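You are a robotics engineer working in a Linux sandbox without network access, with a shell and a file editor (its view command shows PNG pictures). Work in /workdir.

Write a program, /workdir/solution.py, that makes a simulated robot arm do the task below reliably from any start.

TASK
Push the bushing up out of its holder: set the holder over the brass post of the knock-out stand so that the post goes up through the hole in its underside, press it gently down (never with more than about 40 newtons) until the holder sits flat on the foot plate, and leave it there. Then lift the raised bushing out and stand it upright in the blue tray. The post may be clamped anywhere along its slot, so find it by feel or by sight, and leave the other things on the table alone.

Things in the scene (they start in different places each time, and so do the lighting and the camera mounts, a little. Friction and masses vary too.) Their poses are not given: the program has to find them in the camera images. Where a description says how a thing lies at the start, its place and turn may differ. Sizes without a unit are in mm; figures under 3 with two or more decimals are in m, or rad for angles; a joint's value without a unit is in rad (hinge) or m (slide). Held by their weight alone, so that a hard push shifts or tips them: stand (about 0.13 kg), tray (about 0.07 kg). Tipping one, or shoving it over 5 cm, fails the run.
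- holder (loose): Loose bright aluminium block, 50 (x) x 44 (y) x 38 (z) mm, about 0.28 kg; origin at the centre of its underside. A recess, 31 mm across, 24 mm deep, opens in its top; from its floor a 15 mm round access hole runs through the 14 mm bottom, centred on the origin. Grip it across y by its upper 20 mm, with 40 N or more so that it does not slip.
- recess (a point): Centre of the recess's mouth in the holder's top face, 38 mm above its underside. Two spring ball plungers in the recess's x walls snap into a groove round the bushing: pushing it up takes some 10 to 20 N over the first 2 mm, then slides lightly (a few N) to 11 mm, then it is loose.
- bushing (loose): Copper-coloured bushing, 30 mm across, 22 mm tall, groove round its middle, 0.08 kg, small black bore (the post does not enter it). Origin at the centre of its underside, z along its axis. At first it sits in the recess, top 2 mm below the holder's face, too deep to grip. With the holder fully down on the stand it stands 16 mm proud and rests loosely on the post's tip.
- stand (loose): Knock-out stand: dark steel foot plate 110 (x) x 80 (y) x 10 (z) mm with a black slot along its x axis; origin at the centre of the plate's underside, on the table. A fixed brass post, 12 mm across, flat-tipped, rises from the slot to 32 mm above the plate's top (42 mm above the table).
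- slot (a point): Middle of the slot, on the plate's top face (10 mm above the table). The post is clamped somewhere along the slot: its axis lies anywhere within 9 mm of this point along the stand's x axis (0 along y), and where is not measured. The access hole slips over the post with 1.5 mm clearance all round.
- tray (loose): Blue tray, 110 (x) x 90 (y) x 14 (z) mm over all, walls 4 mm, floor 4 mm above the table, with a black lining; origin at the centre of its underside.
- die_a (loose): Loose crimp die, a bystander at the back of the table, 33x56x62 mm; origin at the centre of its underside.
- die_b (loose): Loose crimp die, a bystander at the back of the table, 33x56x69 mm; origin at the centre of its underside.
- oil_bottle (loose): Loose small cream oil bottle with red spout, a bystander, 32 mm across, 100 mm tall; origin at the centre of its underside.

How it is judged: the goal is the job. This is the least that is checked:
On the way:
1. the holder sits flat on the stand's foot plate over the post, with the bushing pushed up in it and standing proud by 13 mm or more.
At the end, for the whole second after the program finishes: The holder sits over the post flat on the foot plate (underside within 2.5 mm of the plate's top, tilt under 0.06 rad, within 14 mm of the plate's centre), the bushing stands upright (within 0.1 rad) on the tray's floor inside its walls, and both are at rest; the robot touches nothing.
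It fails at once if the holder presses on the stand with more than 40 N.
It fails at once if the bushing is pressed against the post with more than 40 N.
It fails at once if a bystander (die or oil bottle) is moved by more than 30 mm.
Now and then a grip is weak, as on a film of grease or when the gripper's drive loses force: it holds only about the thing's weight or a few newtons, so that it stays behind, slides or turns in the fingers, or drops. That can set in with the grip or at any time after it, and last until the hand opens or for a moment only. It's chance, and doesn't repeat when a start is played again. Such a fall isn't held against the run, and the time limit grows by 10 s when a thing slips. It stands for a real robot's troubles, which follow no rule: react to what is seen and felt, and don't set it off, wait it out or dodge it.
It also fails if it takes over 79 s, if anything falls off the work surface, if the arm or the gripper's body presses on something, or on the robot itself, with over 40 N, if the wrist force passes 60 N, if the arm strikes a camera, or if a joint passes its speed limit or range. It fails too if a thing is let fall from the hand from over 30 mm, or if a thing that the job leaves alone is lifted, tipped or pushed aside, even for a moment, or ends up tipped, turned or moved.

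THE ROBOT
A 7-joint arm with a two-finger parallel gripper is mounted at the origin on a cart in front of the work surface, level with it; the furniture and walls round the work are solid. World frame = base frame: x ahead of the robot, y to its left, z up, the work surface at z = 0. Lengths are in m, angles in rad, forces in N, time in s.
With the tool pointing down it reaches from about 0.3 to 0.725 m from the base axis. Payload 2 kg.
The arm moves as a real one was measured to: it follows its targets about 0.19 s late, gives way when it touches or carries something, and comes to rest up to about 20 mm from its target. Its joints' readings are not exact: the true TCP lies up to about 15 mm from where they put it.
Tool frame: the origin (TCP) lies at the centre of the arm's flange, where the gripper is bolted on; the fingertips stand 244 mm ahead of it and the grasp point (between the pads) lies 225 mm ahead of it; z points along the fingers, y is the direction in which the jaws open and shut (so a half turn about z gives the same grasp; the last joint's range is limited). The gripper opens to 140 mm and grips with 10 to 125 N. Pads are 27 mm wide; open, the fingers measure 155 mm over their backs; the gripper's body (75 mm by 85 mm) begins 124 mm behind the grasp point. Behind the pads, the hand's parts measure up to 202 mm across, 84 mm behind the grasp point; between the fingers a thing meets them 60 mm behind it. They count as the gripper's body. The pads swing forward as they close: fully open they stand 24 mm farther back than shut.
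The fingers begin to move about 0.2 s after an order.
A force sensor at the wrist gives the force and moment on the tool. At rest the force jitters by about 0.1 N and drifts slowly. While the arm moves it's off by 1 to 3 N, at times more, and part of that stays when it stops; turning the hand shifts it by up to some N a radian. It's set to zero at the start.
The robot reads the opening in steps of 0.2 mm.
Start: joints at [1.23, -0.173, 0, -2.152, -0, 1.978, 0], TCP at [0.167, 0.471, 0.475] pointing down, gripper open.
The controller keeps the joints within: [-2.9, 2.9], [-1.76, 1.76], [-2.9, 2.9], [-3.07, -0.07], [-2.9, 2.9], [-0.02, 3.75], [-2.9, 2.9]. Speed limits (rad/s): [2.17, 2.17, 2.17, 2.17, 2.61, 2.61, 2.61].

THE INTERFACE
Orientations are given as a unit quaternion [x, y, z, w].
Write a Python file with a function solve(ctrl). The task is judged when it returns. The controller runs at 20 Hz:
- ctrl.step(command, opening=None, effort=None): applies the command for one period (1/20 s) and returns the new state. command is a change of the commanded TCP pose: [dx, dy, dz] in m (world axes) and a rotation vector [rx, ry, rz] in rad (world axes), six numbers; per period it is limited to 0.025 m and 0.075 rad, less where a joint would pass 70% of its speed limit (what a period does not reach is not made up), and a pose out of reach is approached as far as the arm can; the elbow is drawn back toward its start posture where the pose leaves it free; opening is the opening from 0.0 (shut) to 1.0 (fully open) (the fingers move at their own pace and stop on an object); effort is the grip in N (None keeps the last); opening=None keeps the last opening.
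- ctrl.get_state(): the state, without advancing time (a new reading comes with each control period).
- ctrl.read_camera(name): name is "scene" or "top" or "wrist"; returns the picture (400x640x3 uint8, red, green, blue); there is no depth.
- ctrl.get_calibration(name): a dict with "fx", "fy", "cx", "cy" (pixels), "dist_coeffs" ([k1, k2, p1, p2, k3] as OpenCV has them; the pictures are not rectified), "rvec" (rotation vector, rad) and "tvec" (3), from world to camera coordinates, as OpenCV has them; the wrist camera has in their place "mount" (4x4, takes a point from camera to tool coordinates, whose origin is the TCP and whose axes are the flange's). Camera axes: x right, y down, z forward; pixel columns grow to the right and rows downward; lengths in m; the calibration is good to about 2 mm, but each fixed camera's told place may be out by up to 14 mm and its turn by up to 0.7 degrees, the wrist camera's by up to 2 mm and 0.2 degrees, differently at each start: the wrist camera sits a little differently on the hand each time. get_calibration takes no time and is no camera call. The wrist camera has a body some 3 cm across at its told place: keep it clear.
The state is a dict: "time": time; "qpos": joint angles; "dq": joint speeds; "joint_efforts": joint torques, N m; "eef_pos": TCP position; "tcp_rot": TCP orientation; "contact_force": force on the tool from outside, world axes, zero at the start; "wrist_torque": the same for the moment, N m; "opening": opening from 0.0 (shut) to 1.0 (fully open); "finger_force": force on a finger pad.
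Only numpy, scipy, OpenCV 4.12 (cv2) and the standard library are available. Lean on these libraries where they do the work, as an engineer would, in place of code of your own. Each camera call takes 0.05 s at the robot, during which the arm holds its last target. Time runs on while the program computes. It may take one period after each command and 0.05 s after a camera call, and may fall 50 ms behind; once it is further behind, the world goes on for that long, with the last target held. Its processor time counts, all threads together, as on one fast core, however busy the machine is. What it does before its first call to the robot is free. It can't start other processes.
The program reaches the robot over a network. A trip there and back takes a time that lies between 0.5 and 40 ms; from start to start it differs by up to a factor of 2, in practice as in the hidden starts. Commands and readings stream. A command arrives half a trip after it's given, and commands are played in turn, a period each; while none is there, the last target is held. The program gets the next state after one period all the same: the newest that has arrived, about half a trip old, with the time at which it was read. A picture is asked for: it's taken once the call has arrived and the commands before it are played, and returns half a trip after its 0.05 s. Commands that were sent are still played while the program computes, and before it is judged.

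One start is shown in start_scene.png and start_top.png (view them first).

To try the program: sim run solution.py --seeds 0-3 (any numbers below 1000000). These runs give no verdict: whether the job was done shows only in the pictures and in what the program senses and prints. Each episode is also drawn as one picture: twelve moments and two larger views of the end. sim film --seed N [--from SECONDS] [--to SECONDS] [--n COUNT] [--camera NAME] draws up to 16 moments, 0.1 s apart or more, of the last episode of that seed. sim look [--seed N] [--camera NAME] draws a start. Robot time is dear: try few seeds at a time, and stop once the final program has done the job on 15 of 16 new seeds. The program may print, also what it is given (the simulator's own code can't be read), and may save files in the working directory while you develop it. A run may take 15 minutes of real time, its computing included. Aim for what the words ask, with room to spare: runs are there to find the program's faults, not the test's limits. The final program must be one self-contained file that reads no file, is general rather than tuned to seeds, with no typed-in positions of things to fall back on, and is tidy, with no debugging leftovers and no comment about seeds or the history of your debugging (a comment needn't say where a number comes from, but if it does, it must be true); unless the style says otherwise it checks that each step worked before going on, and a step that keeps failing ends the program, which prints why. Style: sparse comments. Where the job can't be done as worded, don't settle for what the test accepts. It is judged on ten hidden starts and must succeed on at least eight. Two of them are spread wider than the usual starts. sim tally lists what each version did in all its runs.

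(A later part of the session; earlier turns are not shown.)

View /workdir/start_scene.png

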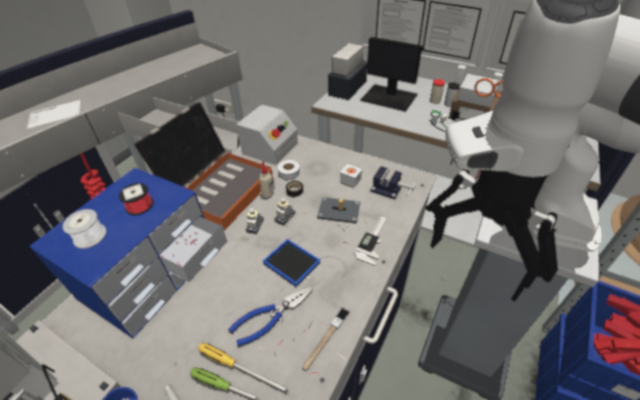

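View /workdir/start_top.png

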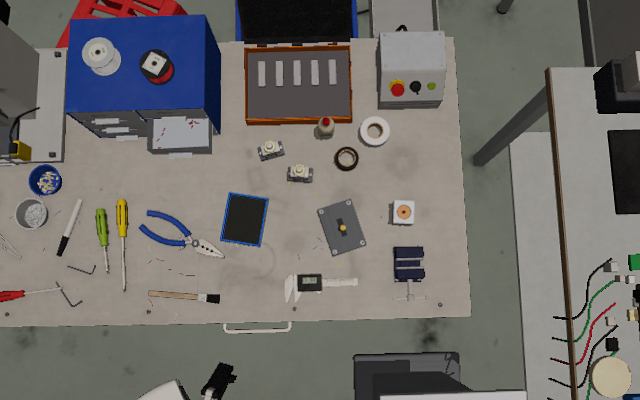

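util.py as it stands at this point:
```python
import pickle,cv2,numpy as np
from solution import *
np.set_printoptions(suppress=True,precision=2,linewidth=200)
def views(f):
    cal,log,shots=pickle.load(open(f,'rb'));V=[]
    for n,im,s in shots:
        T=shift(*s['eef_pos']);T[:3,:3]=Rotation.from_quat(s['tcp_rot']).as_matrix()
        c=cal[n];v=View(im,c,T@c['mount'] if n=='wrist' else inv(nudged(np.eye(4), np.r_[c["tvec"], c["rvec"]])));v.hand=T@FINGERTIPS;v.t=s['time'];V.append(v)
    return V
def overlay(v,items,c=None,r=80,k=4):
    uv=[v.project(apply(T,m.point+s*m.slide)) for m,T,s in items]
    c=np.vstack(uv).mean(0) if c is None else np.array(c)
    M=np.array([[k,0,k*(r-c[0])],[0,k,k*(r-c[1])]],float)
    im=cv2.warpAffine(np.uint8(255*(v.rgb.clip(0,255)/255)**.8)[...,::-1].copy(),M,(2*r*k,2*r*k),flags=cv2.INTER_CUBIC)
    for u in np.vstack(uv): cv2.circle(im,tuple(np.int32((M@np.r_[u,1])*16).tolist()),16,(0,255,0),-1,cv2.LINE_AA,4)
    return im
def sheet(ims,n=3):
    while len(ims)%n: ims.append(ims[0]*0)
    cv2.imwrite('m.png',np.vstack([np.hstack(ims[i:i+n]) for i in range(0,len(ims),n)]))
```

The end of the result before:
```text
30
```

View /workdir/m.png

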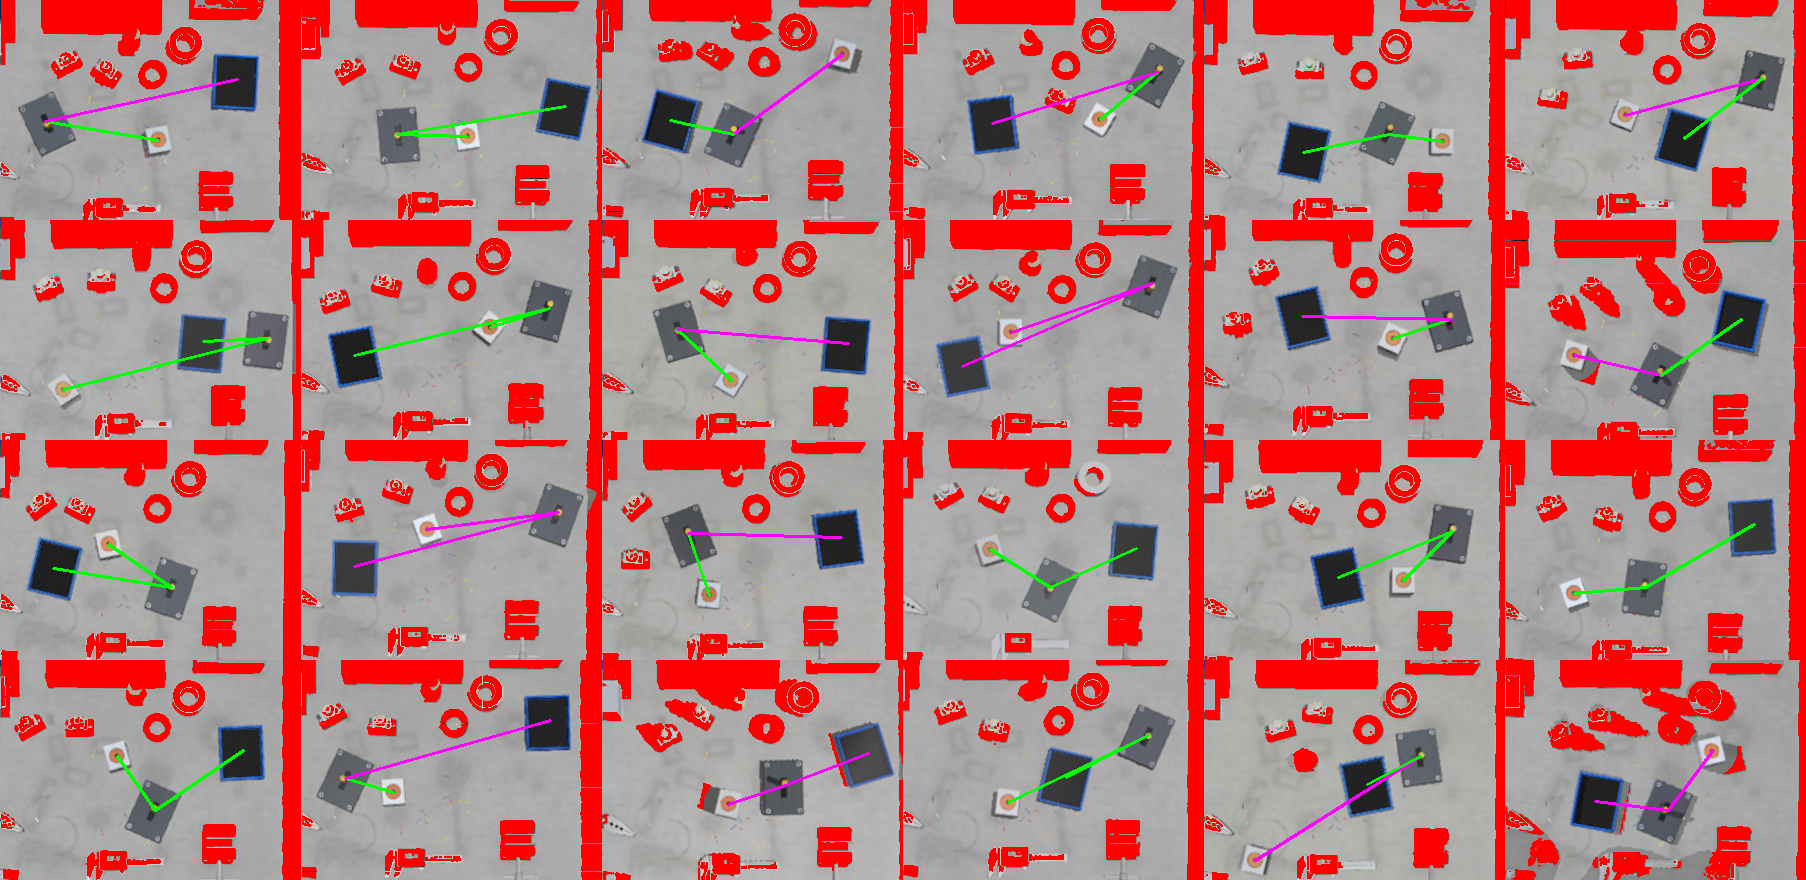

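```bash
cd /workdir; awk 'length>120' solution.py; grep -n "print" solution.py; md5sum solution.py; sim run solution.py --seeds 100-105 | grep -v printed
```

```text
648:            print(f"{self.arm.state['time']:.1f} s: trying to {what}: {reason}")
662:                print(f"while putting it back: {setback}")
960:        print("done: the holder is on the stand and the bushing stands in the tray")
962:        print(f"stopped: {failure}")
022b2e987a85a9c3bb76e51976882124  solution.py
seed 100: ran (38.76 s, 0.81 s of it while the program computed)
  peaks (forces smoothed over 0.04 s; joint_speed as a share of its limit): {'wrist_N': 7.19, 'joint_speed': 0.43}
    done: the holder is on the stand and the bushing stands in the tray
seed 101: ran (40.03 s, 0.98 s of it while the program computed)
  peaks (forces smoothed over 0.04 s; joint_speed as a share of its limit): {'wrist_N': 7.05, 'joint_speed': 0.31}
    done: the holder is on the stand and the bushing stands in the tray
seed 102: ran (36.71 s, 1.26 s of it while the program computed)
  peaks (forces smoothed over 0.04 s; joint_speed as a share of its limit): {'wrist_N': 6.81, 'joint_speed': 0.39}
    done: the holder is on the stand and the bushing stands in the tray
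seed 103: ran (37.78 s, 1.27 s of it while the program computed)
  peaks (forces smoothed over 0.04 s; joint_speed as a share of its limit): {'wrist_N': 6.68, 'joint_speed': 0.32}
    done: the holder is on the stand and the bushing stands in the tray
seed 104: ran (34.79 s, 1.24 s of it while the program computed)
  peaks (forces smoothed over 0.04 s; joint_speed as a share of its limit): {'wrist_N': 7.8, 'joint_speed': 0.26}
    done: the holder is on the stand and the bushing stands in the tray
seed 105: ran (37.34 s, 1.34 s of it while the program computed)
  peaks (forces smoothed over 0.04 s; joint_speed as a share of its limit): {'wrist_N': 7.23, 'joint_speed': 0.35}
    done: the holder is on the stand and the bushing stands in the tray
seed 100 drawn, picture: /workdir/pics/film_64_100.png
seed 101 drawn, picture: /workdir/pics/film_64_101.png
seed 102 drawn, picture: /workdir/pics/film_64_102.png
seed 103 drawn, picture: /workdir/pics/film_64_103.png
seed 104 drawn, picture: /workdir/pics/film_64_104.png
seed 105 drawn, picture: /workdir/pics/film_64_105.png
6 run
```

```bash
cd /workdir; sim run solution.py --seeds 106-115 | grep -v -e printed -e drawn; wc solution.py; grep -E '^ *(def|class) ' solution.py | sort | uniq -d
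python3 - <<'E'
import cv2,numpy as np,glob
for k,rg in enumerate((range(100,108),range(108,116))):
    t=[]
    for s in rg:
        im=cv2.imread(sorted(glob.glob('pics/film_*_%d.png'%s))[-1])[675:]
        t.append(cv2.putText(cv2.resize(im,None,fx=.8,fy=.8,interpolation=cv2.INTER_AREA),str(s),(100,30),0,1,(0,255,0),2))
    cv2.imwrite('m%d.png'%k,np.vstack([np.hstack(t[i:i+2]) for i in range(0,8,2)]))
E
```

View /workdir/m0.png

View /workdir/m1.png

```text
seed 106: ran (40.83 s, 1.19 s of it while the program computed)
  peaks (forces smoothed over 0.04 s; joint_speed as a share of its limit): {'wrist_N': 5.99, 'joint_speed': 0.3}
    done: the holder is on the stand and the bushing stands in the tray
seed 107: ran (42.15 s, 1.36 s of it while the program computed)
  peaks (forces smoothed over 0.04 s; joint_speed as a share of its limit): {'wrist_N': 6.83, 'joint_speed': 0.39}
    done: the holder is on the stand and the bushing stands in the tray
seed 108: ran (39.53 s, 1.25 s of it while the program computed)
  peaks (forces smoothed over 0.04 s; joint_speed as a share of its limit): {'wrist_N': 7.16, 'joint_speed': 0.28}
    done: the holder is on the stand and the bushing stands in the tray
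seed 109: ran (39.32 s, 1.38 s of it while the program computed)
  peaks (forces smoothed over 0.04 s; joint_speed as a share of its limit): {'wrist_N': 23.77, 'joint_speed': 0.39}
    done: the holder is on the stand and the bushing stands in the tray
seed 110: ran (37.96 s, 1.2 s of it while the program computed)
  peaks (forces smoothed over 0.04 s; joint_speed as a share of its limit): {'wrist_N': 6.55, 'joint_speed': 0.43}
    done: the holder is on the stand and the bushing stands in the tray
seed 111: ran (14.75 s, 0.6 s of it while the program computed)
  peaks (forces smoothed over 0.04 s; joint_speed as a share of its limit): {'wrist_N': 1.3, 'joint_speed': 0.41}
    4.8 s: trying to measure the stand: the stand's corner screws do not show
    7.6 s: trying to measure the stand: the stand's corner screws do not show
    10.6 s: trying to measure the stand: the stand's corner screws do not show
    13.4 s: trying to measure the stand: the stand's corner screws do not show
    stopped: could not measure the stand: the stand's corner screws do not show
seed 112: ran (50.17 s, 1.2 s of it while the program computed)
  peaks (forces smoothed over 0.04 s; joint_speed as a share of its limit): {'wrist_N': 6.9, 'joint_speed': 0.41}
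    25.3 s: trying to stand the bushing in the tray: the grip is weak
    done: the holder is on the stand and the bushing stands in the tray
seed 113: ran (35.31 s, 1.32 s of it while the program computed)
  peaks (forces smoothed over 0.04 s; joint_speed as a share of its limit): {'wrist_N': 6.41, 'joint_speed': 0.33}
    done: the holder is on the stand and the bushing stands in the tray
seed 114: ran (37.58 s, 1.23 s of it while the program computed)
  peaks (forces smoothed over 0.04 s; joint_speed as a share of its limit): {'wrist_N': 6.61, 'joint_speed': 0.39}
    done: the holder is on the stand and the bushing stands in the tray
seed 115: ran (35.11 s, 1.03 s of it while the program computed)
  peaks (forces smoothed over 0.04 s; joint_speed as a share of its limit): {'wrist_N': 8.08, 'joint_speed': 0.41}
    done: the holder is on the stand and the bushing stands in the tray
10 run
  962  4799 41343 solution.py
    def __init__(self, ctrl):
```

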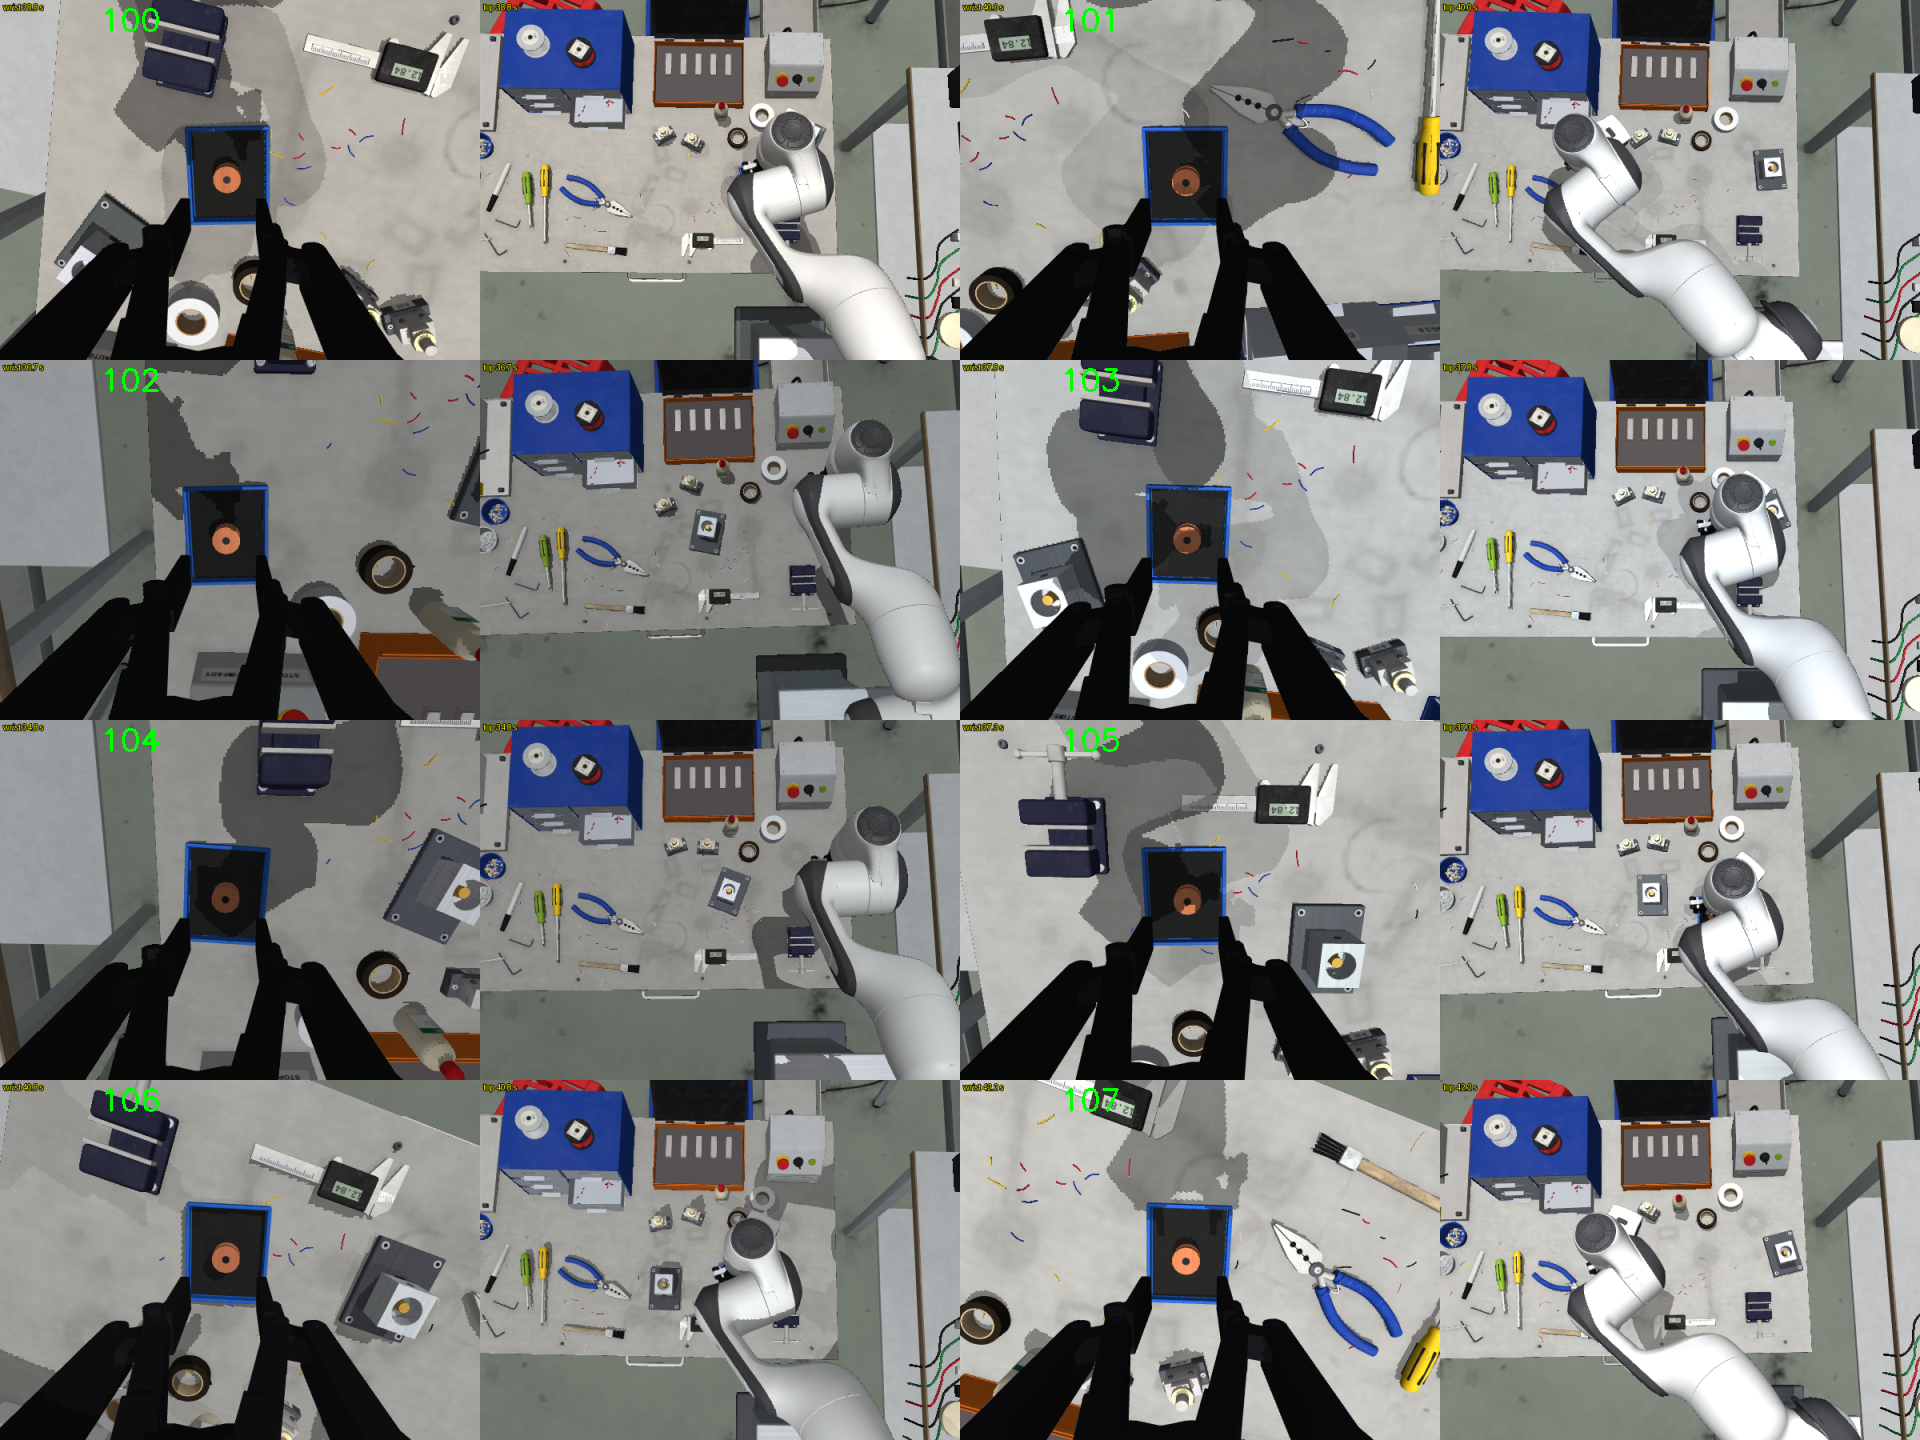

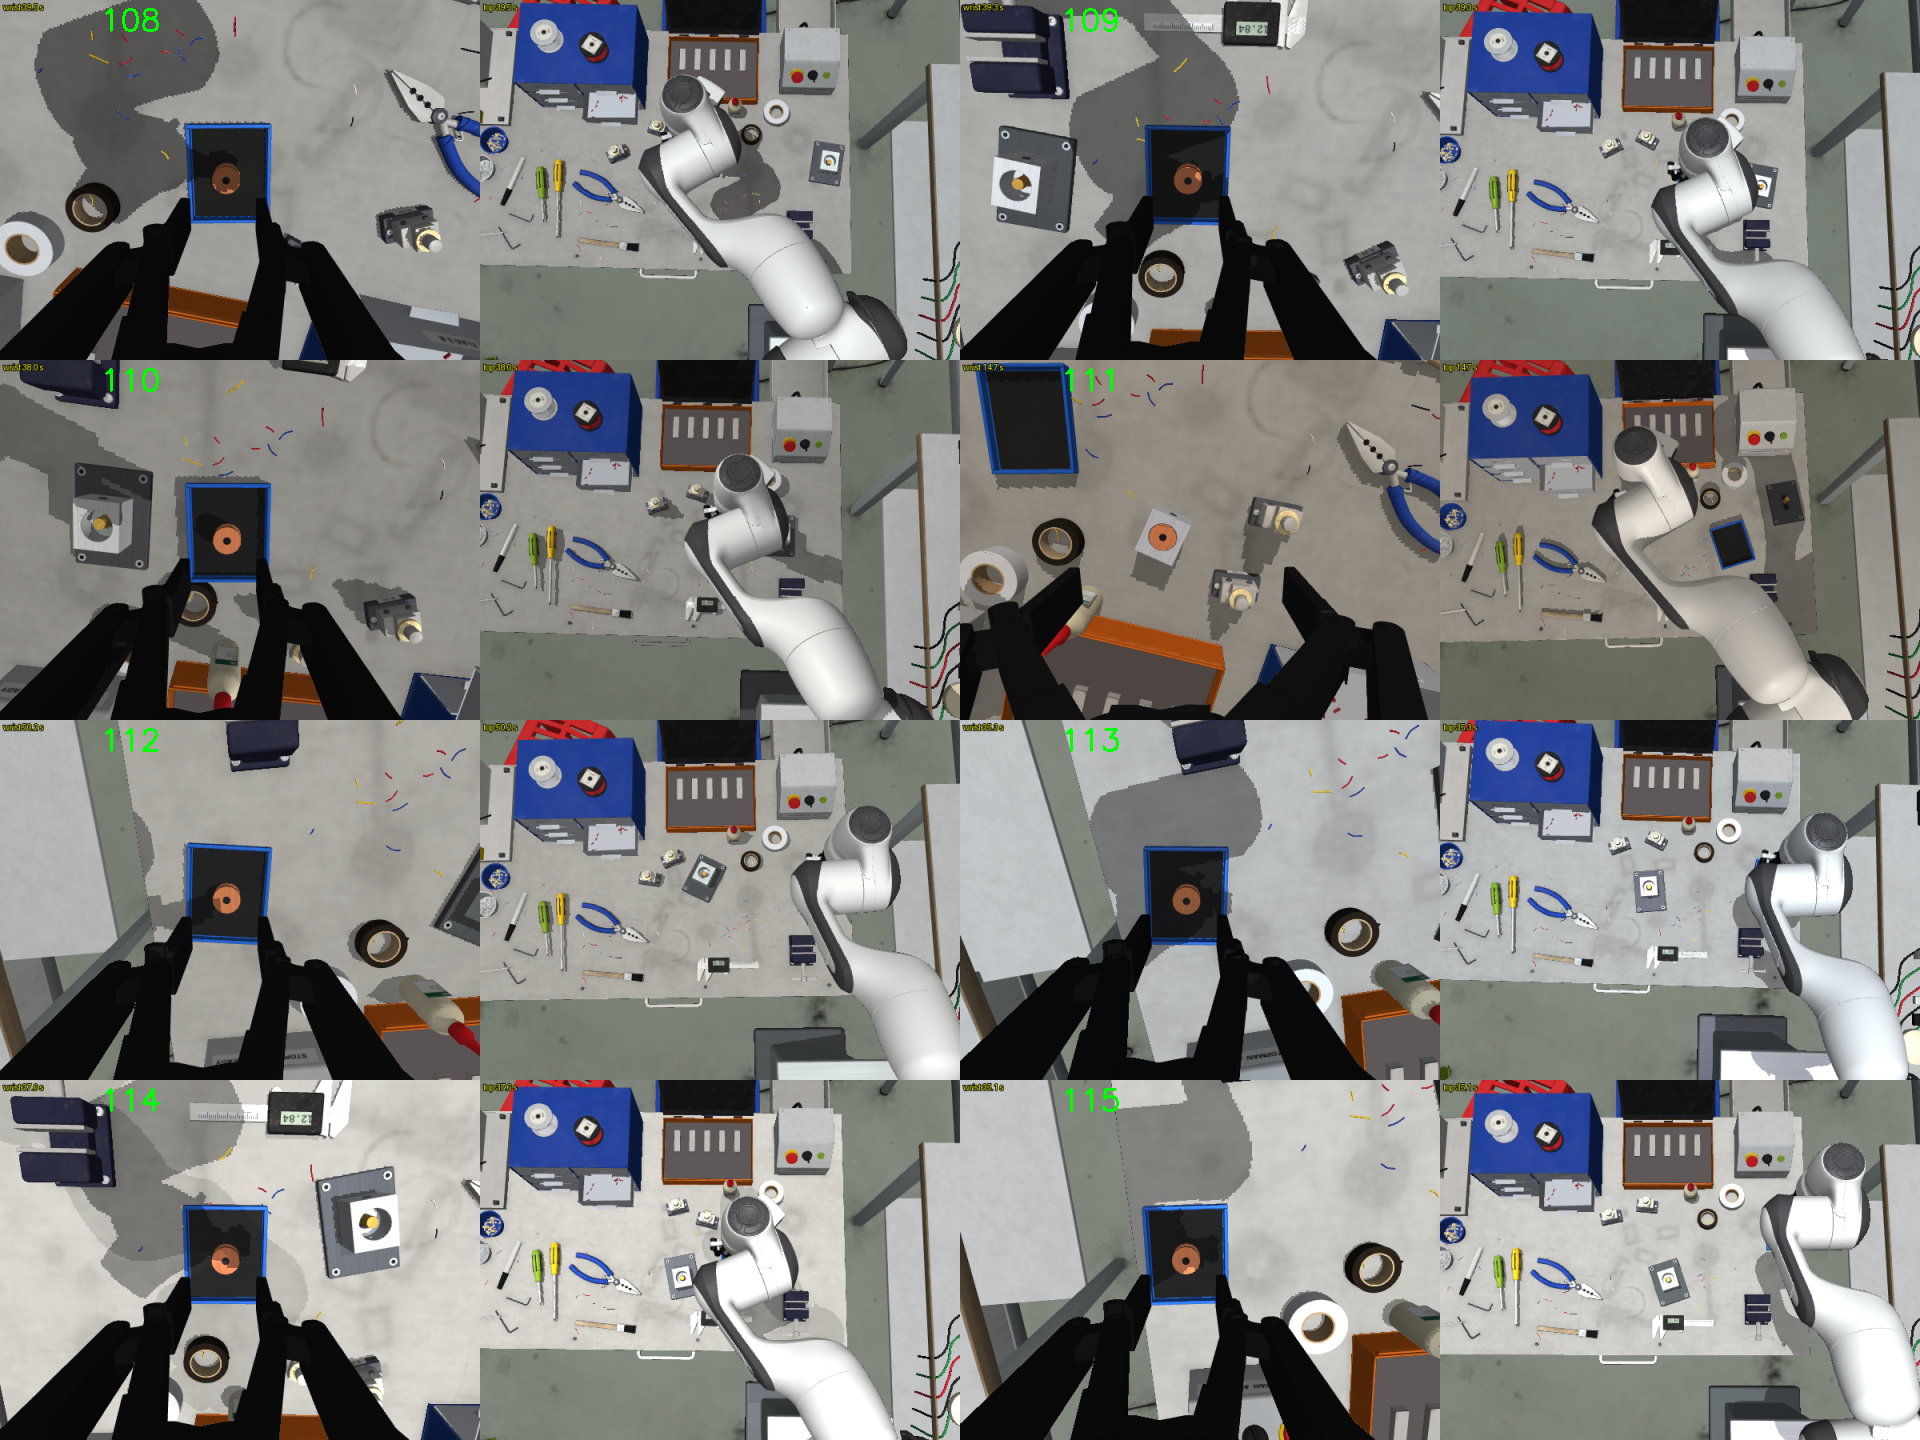

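```bash
cd /workdir; for s in 111 $(seq 200 259); do p=$(sim look --seed $s --camera top | awk '{print $2}'); cp $p d/look_$s.png; done
cat > a14.py <<'E'
from util import *
import glob
c,_=pickle.load(open(sorted(glob.glob('d/top_*'))[0],'rb'));t=[]
for f in sorted(glob.glob('d/look_*.png')):
    im=cv2.imread(f)[...,::-1].copy();v=View(im,c,inv(nudged(np.eye(4), np.r_[c["tvec"], c["rvec"]])));o=im[...,::-1].copy();w=.825
    for fn,col in ((lambda:spot_bushing(v,HOLDER_H*Z,w,.002),(0,255,0)),(lambda:spot_stand(v,PLATE_H*Z,w),(0,0,255)),(lambda:spot_tray(v,TRAY_H*Z,w,np.radians(np.arange(0,180,6)),.003)[:3,3],(0,255,255))):
        try: cv2.circle(o,np.int32(v.project(fn()[None])[0]).tolist(),16,col,2)
        except Setback as e: print(f,e)
    t.append(cv2.putText(o[80:290,200:490].copy(),f[7:10],(5,200),0,.6,(255,255,255),2))
sheet(t,7)
E
python3 a14.py
```

View /workdir/m.png

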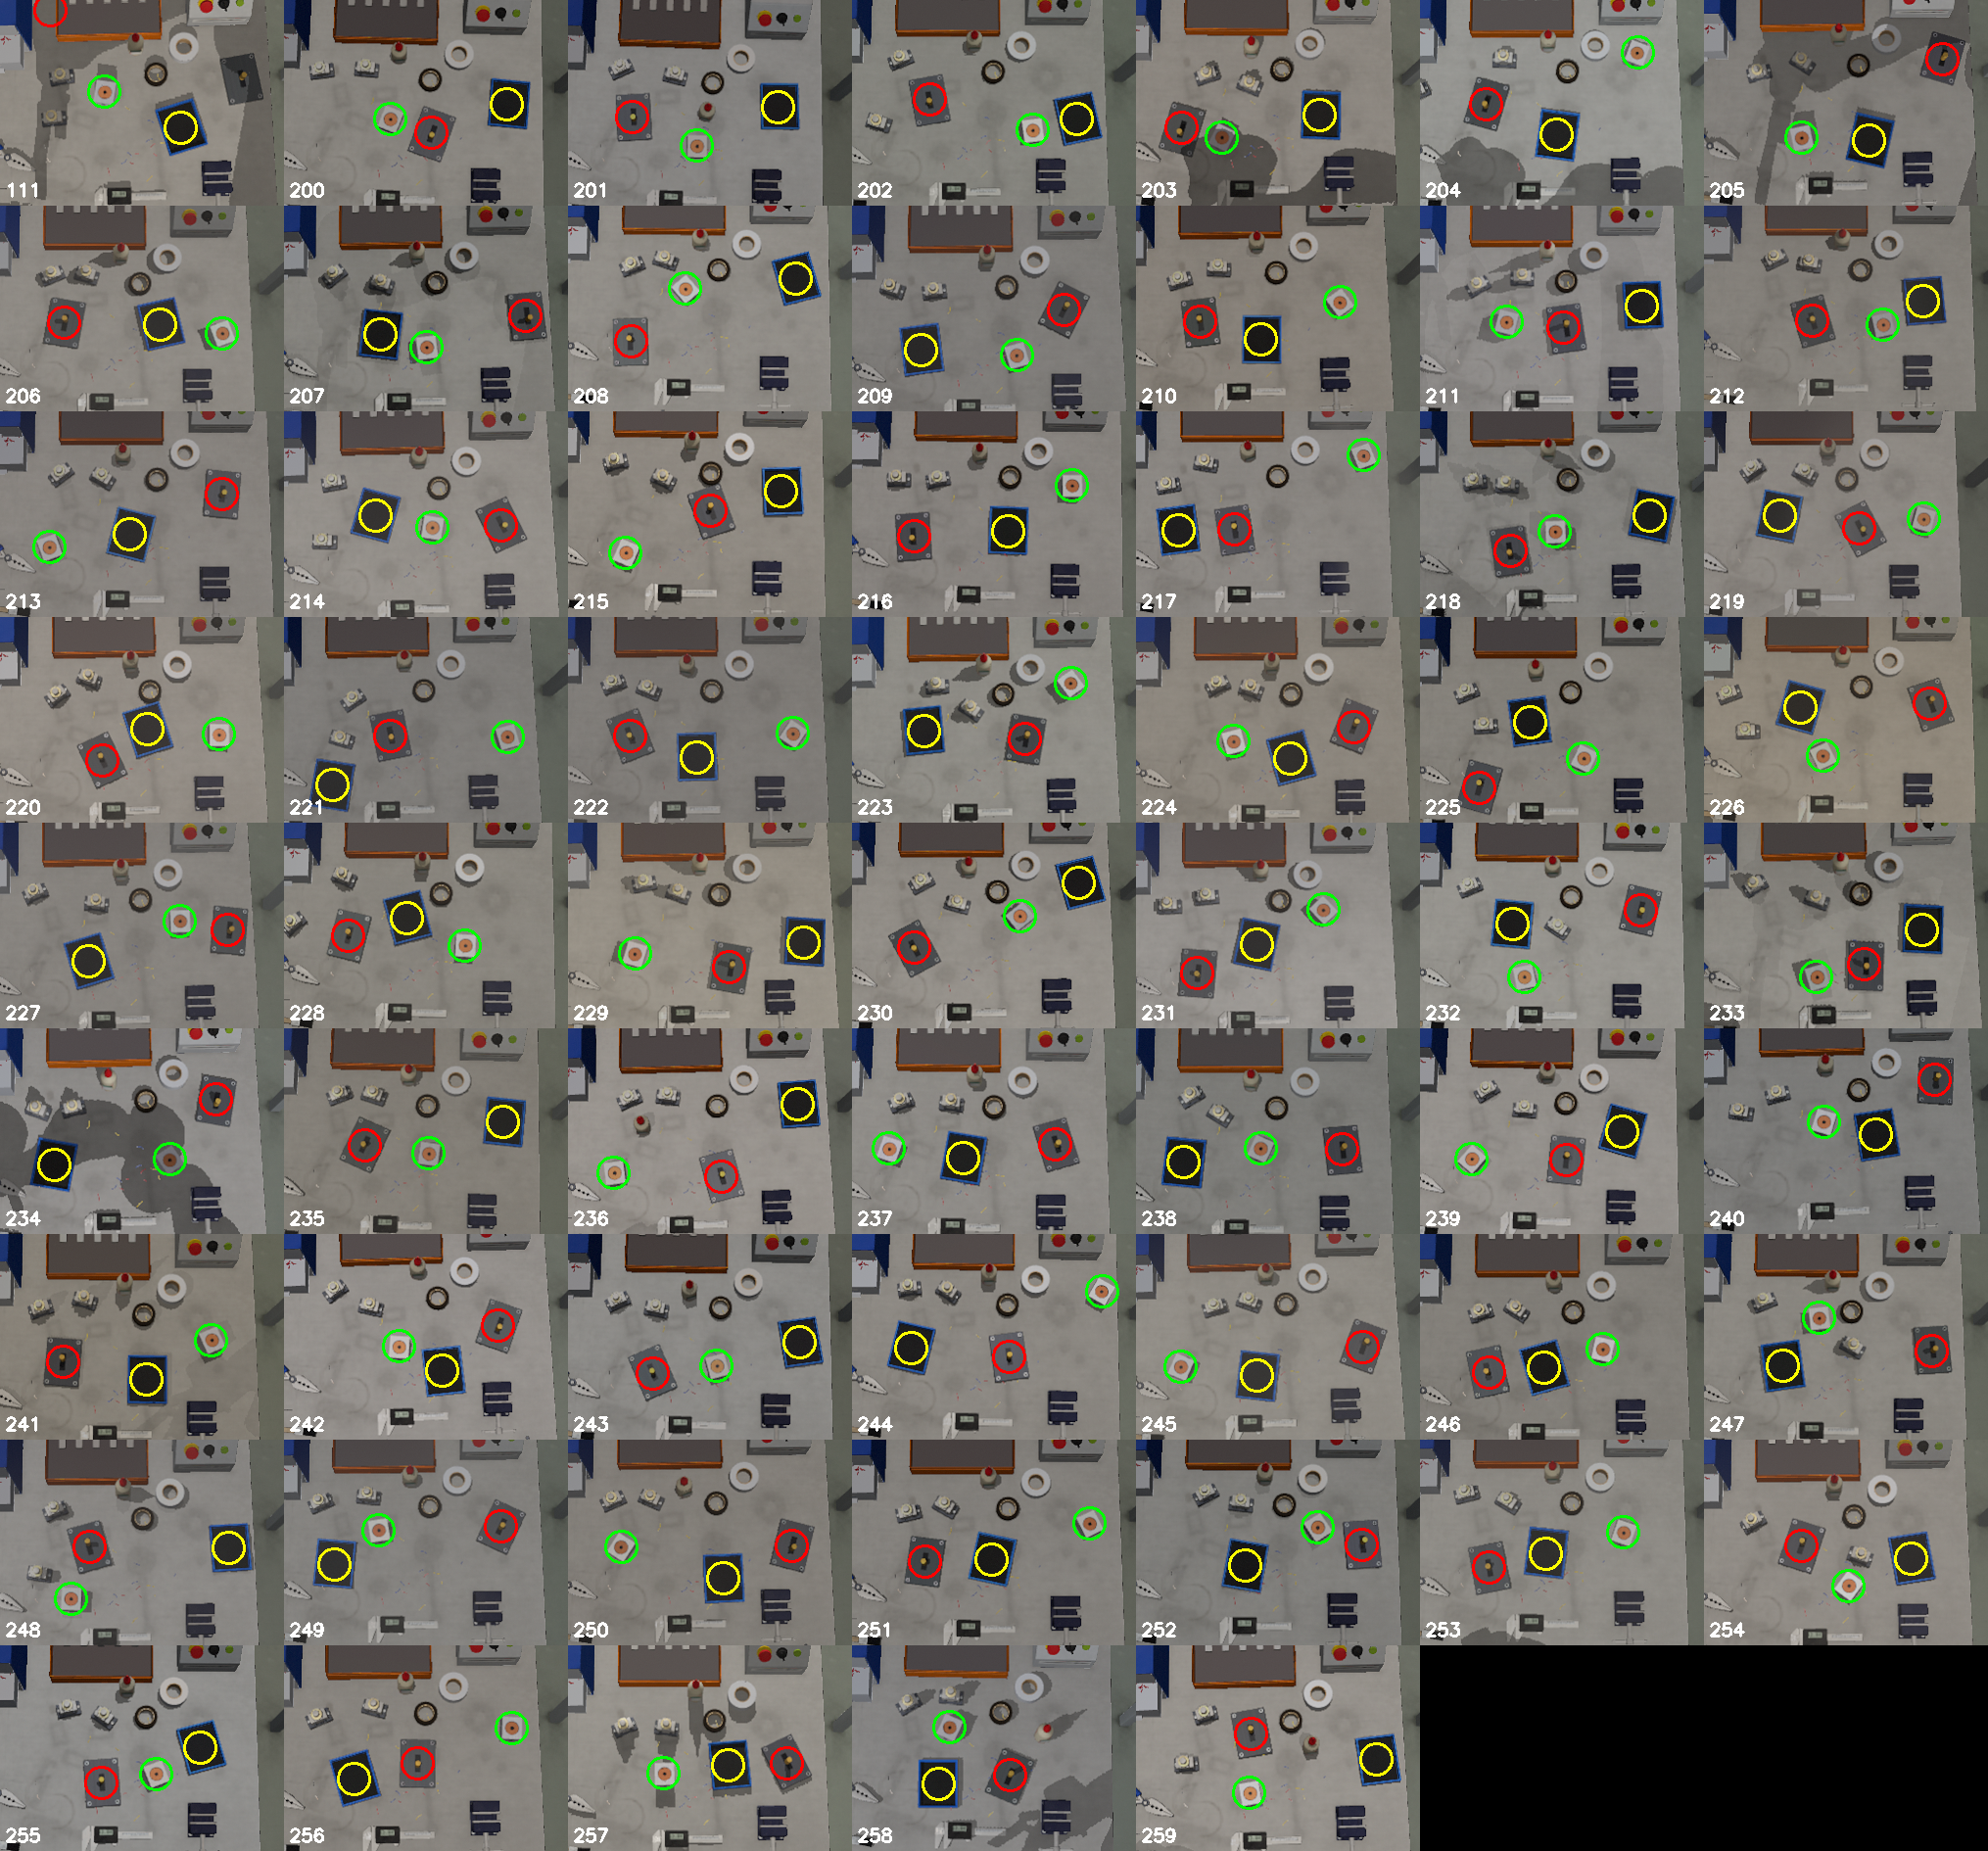

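```bash
cd /workdir; p=$(sim film --seed 109 --from 14 --to 29 --n 16 --camera wrist | grep -o '/workdir[^ ]*png'); cp $p m.png; md5sum solution.py; sim tally | tail -12; mkdir -p scratch; mv a*.py t_top*.py inj*.py probe*.py dev.py ed.py fake.py ident.py kin.py opt.py plog.py show.py util.py plan.txt d m0.png m1.png scratch/; rm -rf __pycache__; ls
```

View /workdir/m.png

```text
022b2e987a85a9c3bb76e51976882124  solution.py
version 1, probe.py: 1 runs, on seeds 1; peak wrist force 0 N, highest fall 0 mm, largest shift of a thing to be left alone 0 mm
version 2, probe.py: 1 runs, on seeds 1; peak wrist force 1 N, highest fall 0 mm, largest shift of a thing to be left alone 0 mm
version 3, probe_top.py: 24 runs, on seeds 0-23; peak wrist force 0 N, highest fall 0 mm, largest shift of a thing to be left alone 0 mm
version 4, dev.py: 2 runs, on seeds 1; peak wrist force 9 N, highest fall 0 mm, largest shift of a thing to be left alone 0 mm
version 5, dev.py: 3 runs, on seeds 1-3; peak wrist force 7 N, highest fall 0 mm, largest shift of a thing to be left alone 0 mm
version 6, dev.py: 14 runs, on seeds 4-17; peak wrist force 8 N, highest fall 0 mm, largest shift of a thing to be left alone 0 mm
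version 7, inj.py: 6 runs, on seeds 4-9; peak wrist force 24 N, highest fall 71 mm, largest shift of a thing to be left alone 0 mm
version 8, inj2.py: 4 runs, on seeds 10-13; peak wrist force 28 N, highest fall 0 mm, largest shift of a thing to be left alone 0 mm
version 9, inj2.py: 3 runs, on seeds 14-16; peak wrist force 7 N, highest fall 85 mm, largest shift of a thing to be left alone 0 mm
version 10, solution.py as it stands: 16 runs, on seeds 100-115; peak wrist force 24 N, highest fall 4 mm, largest shift of a thing to be left alone 0 mm
m.png
pics
scratch
solution.py
start_scene.png
start_top.png
```

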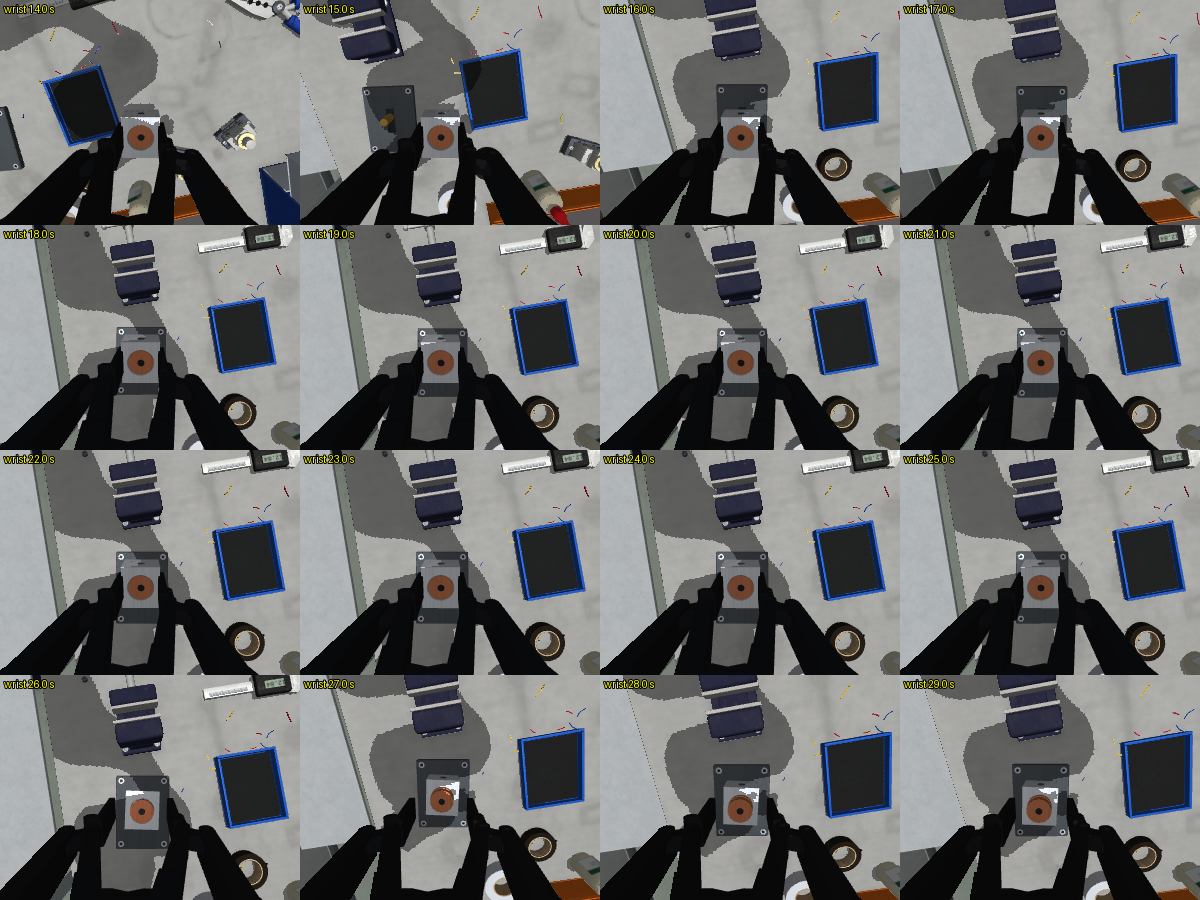

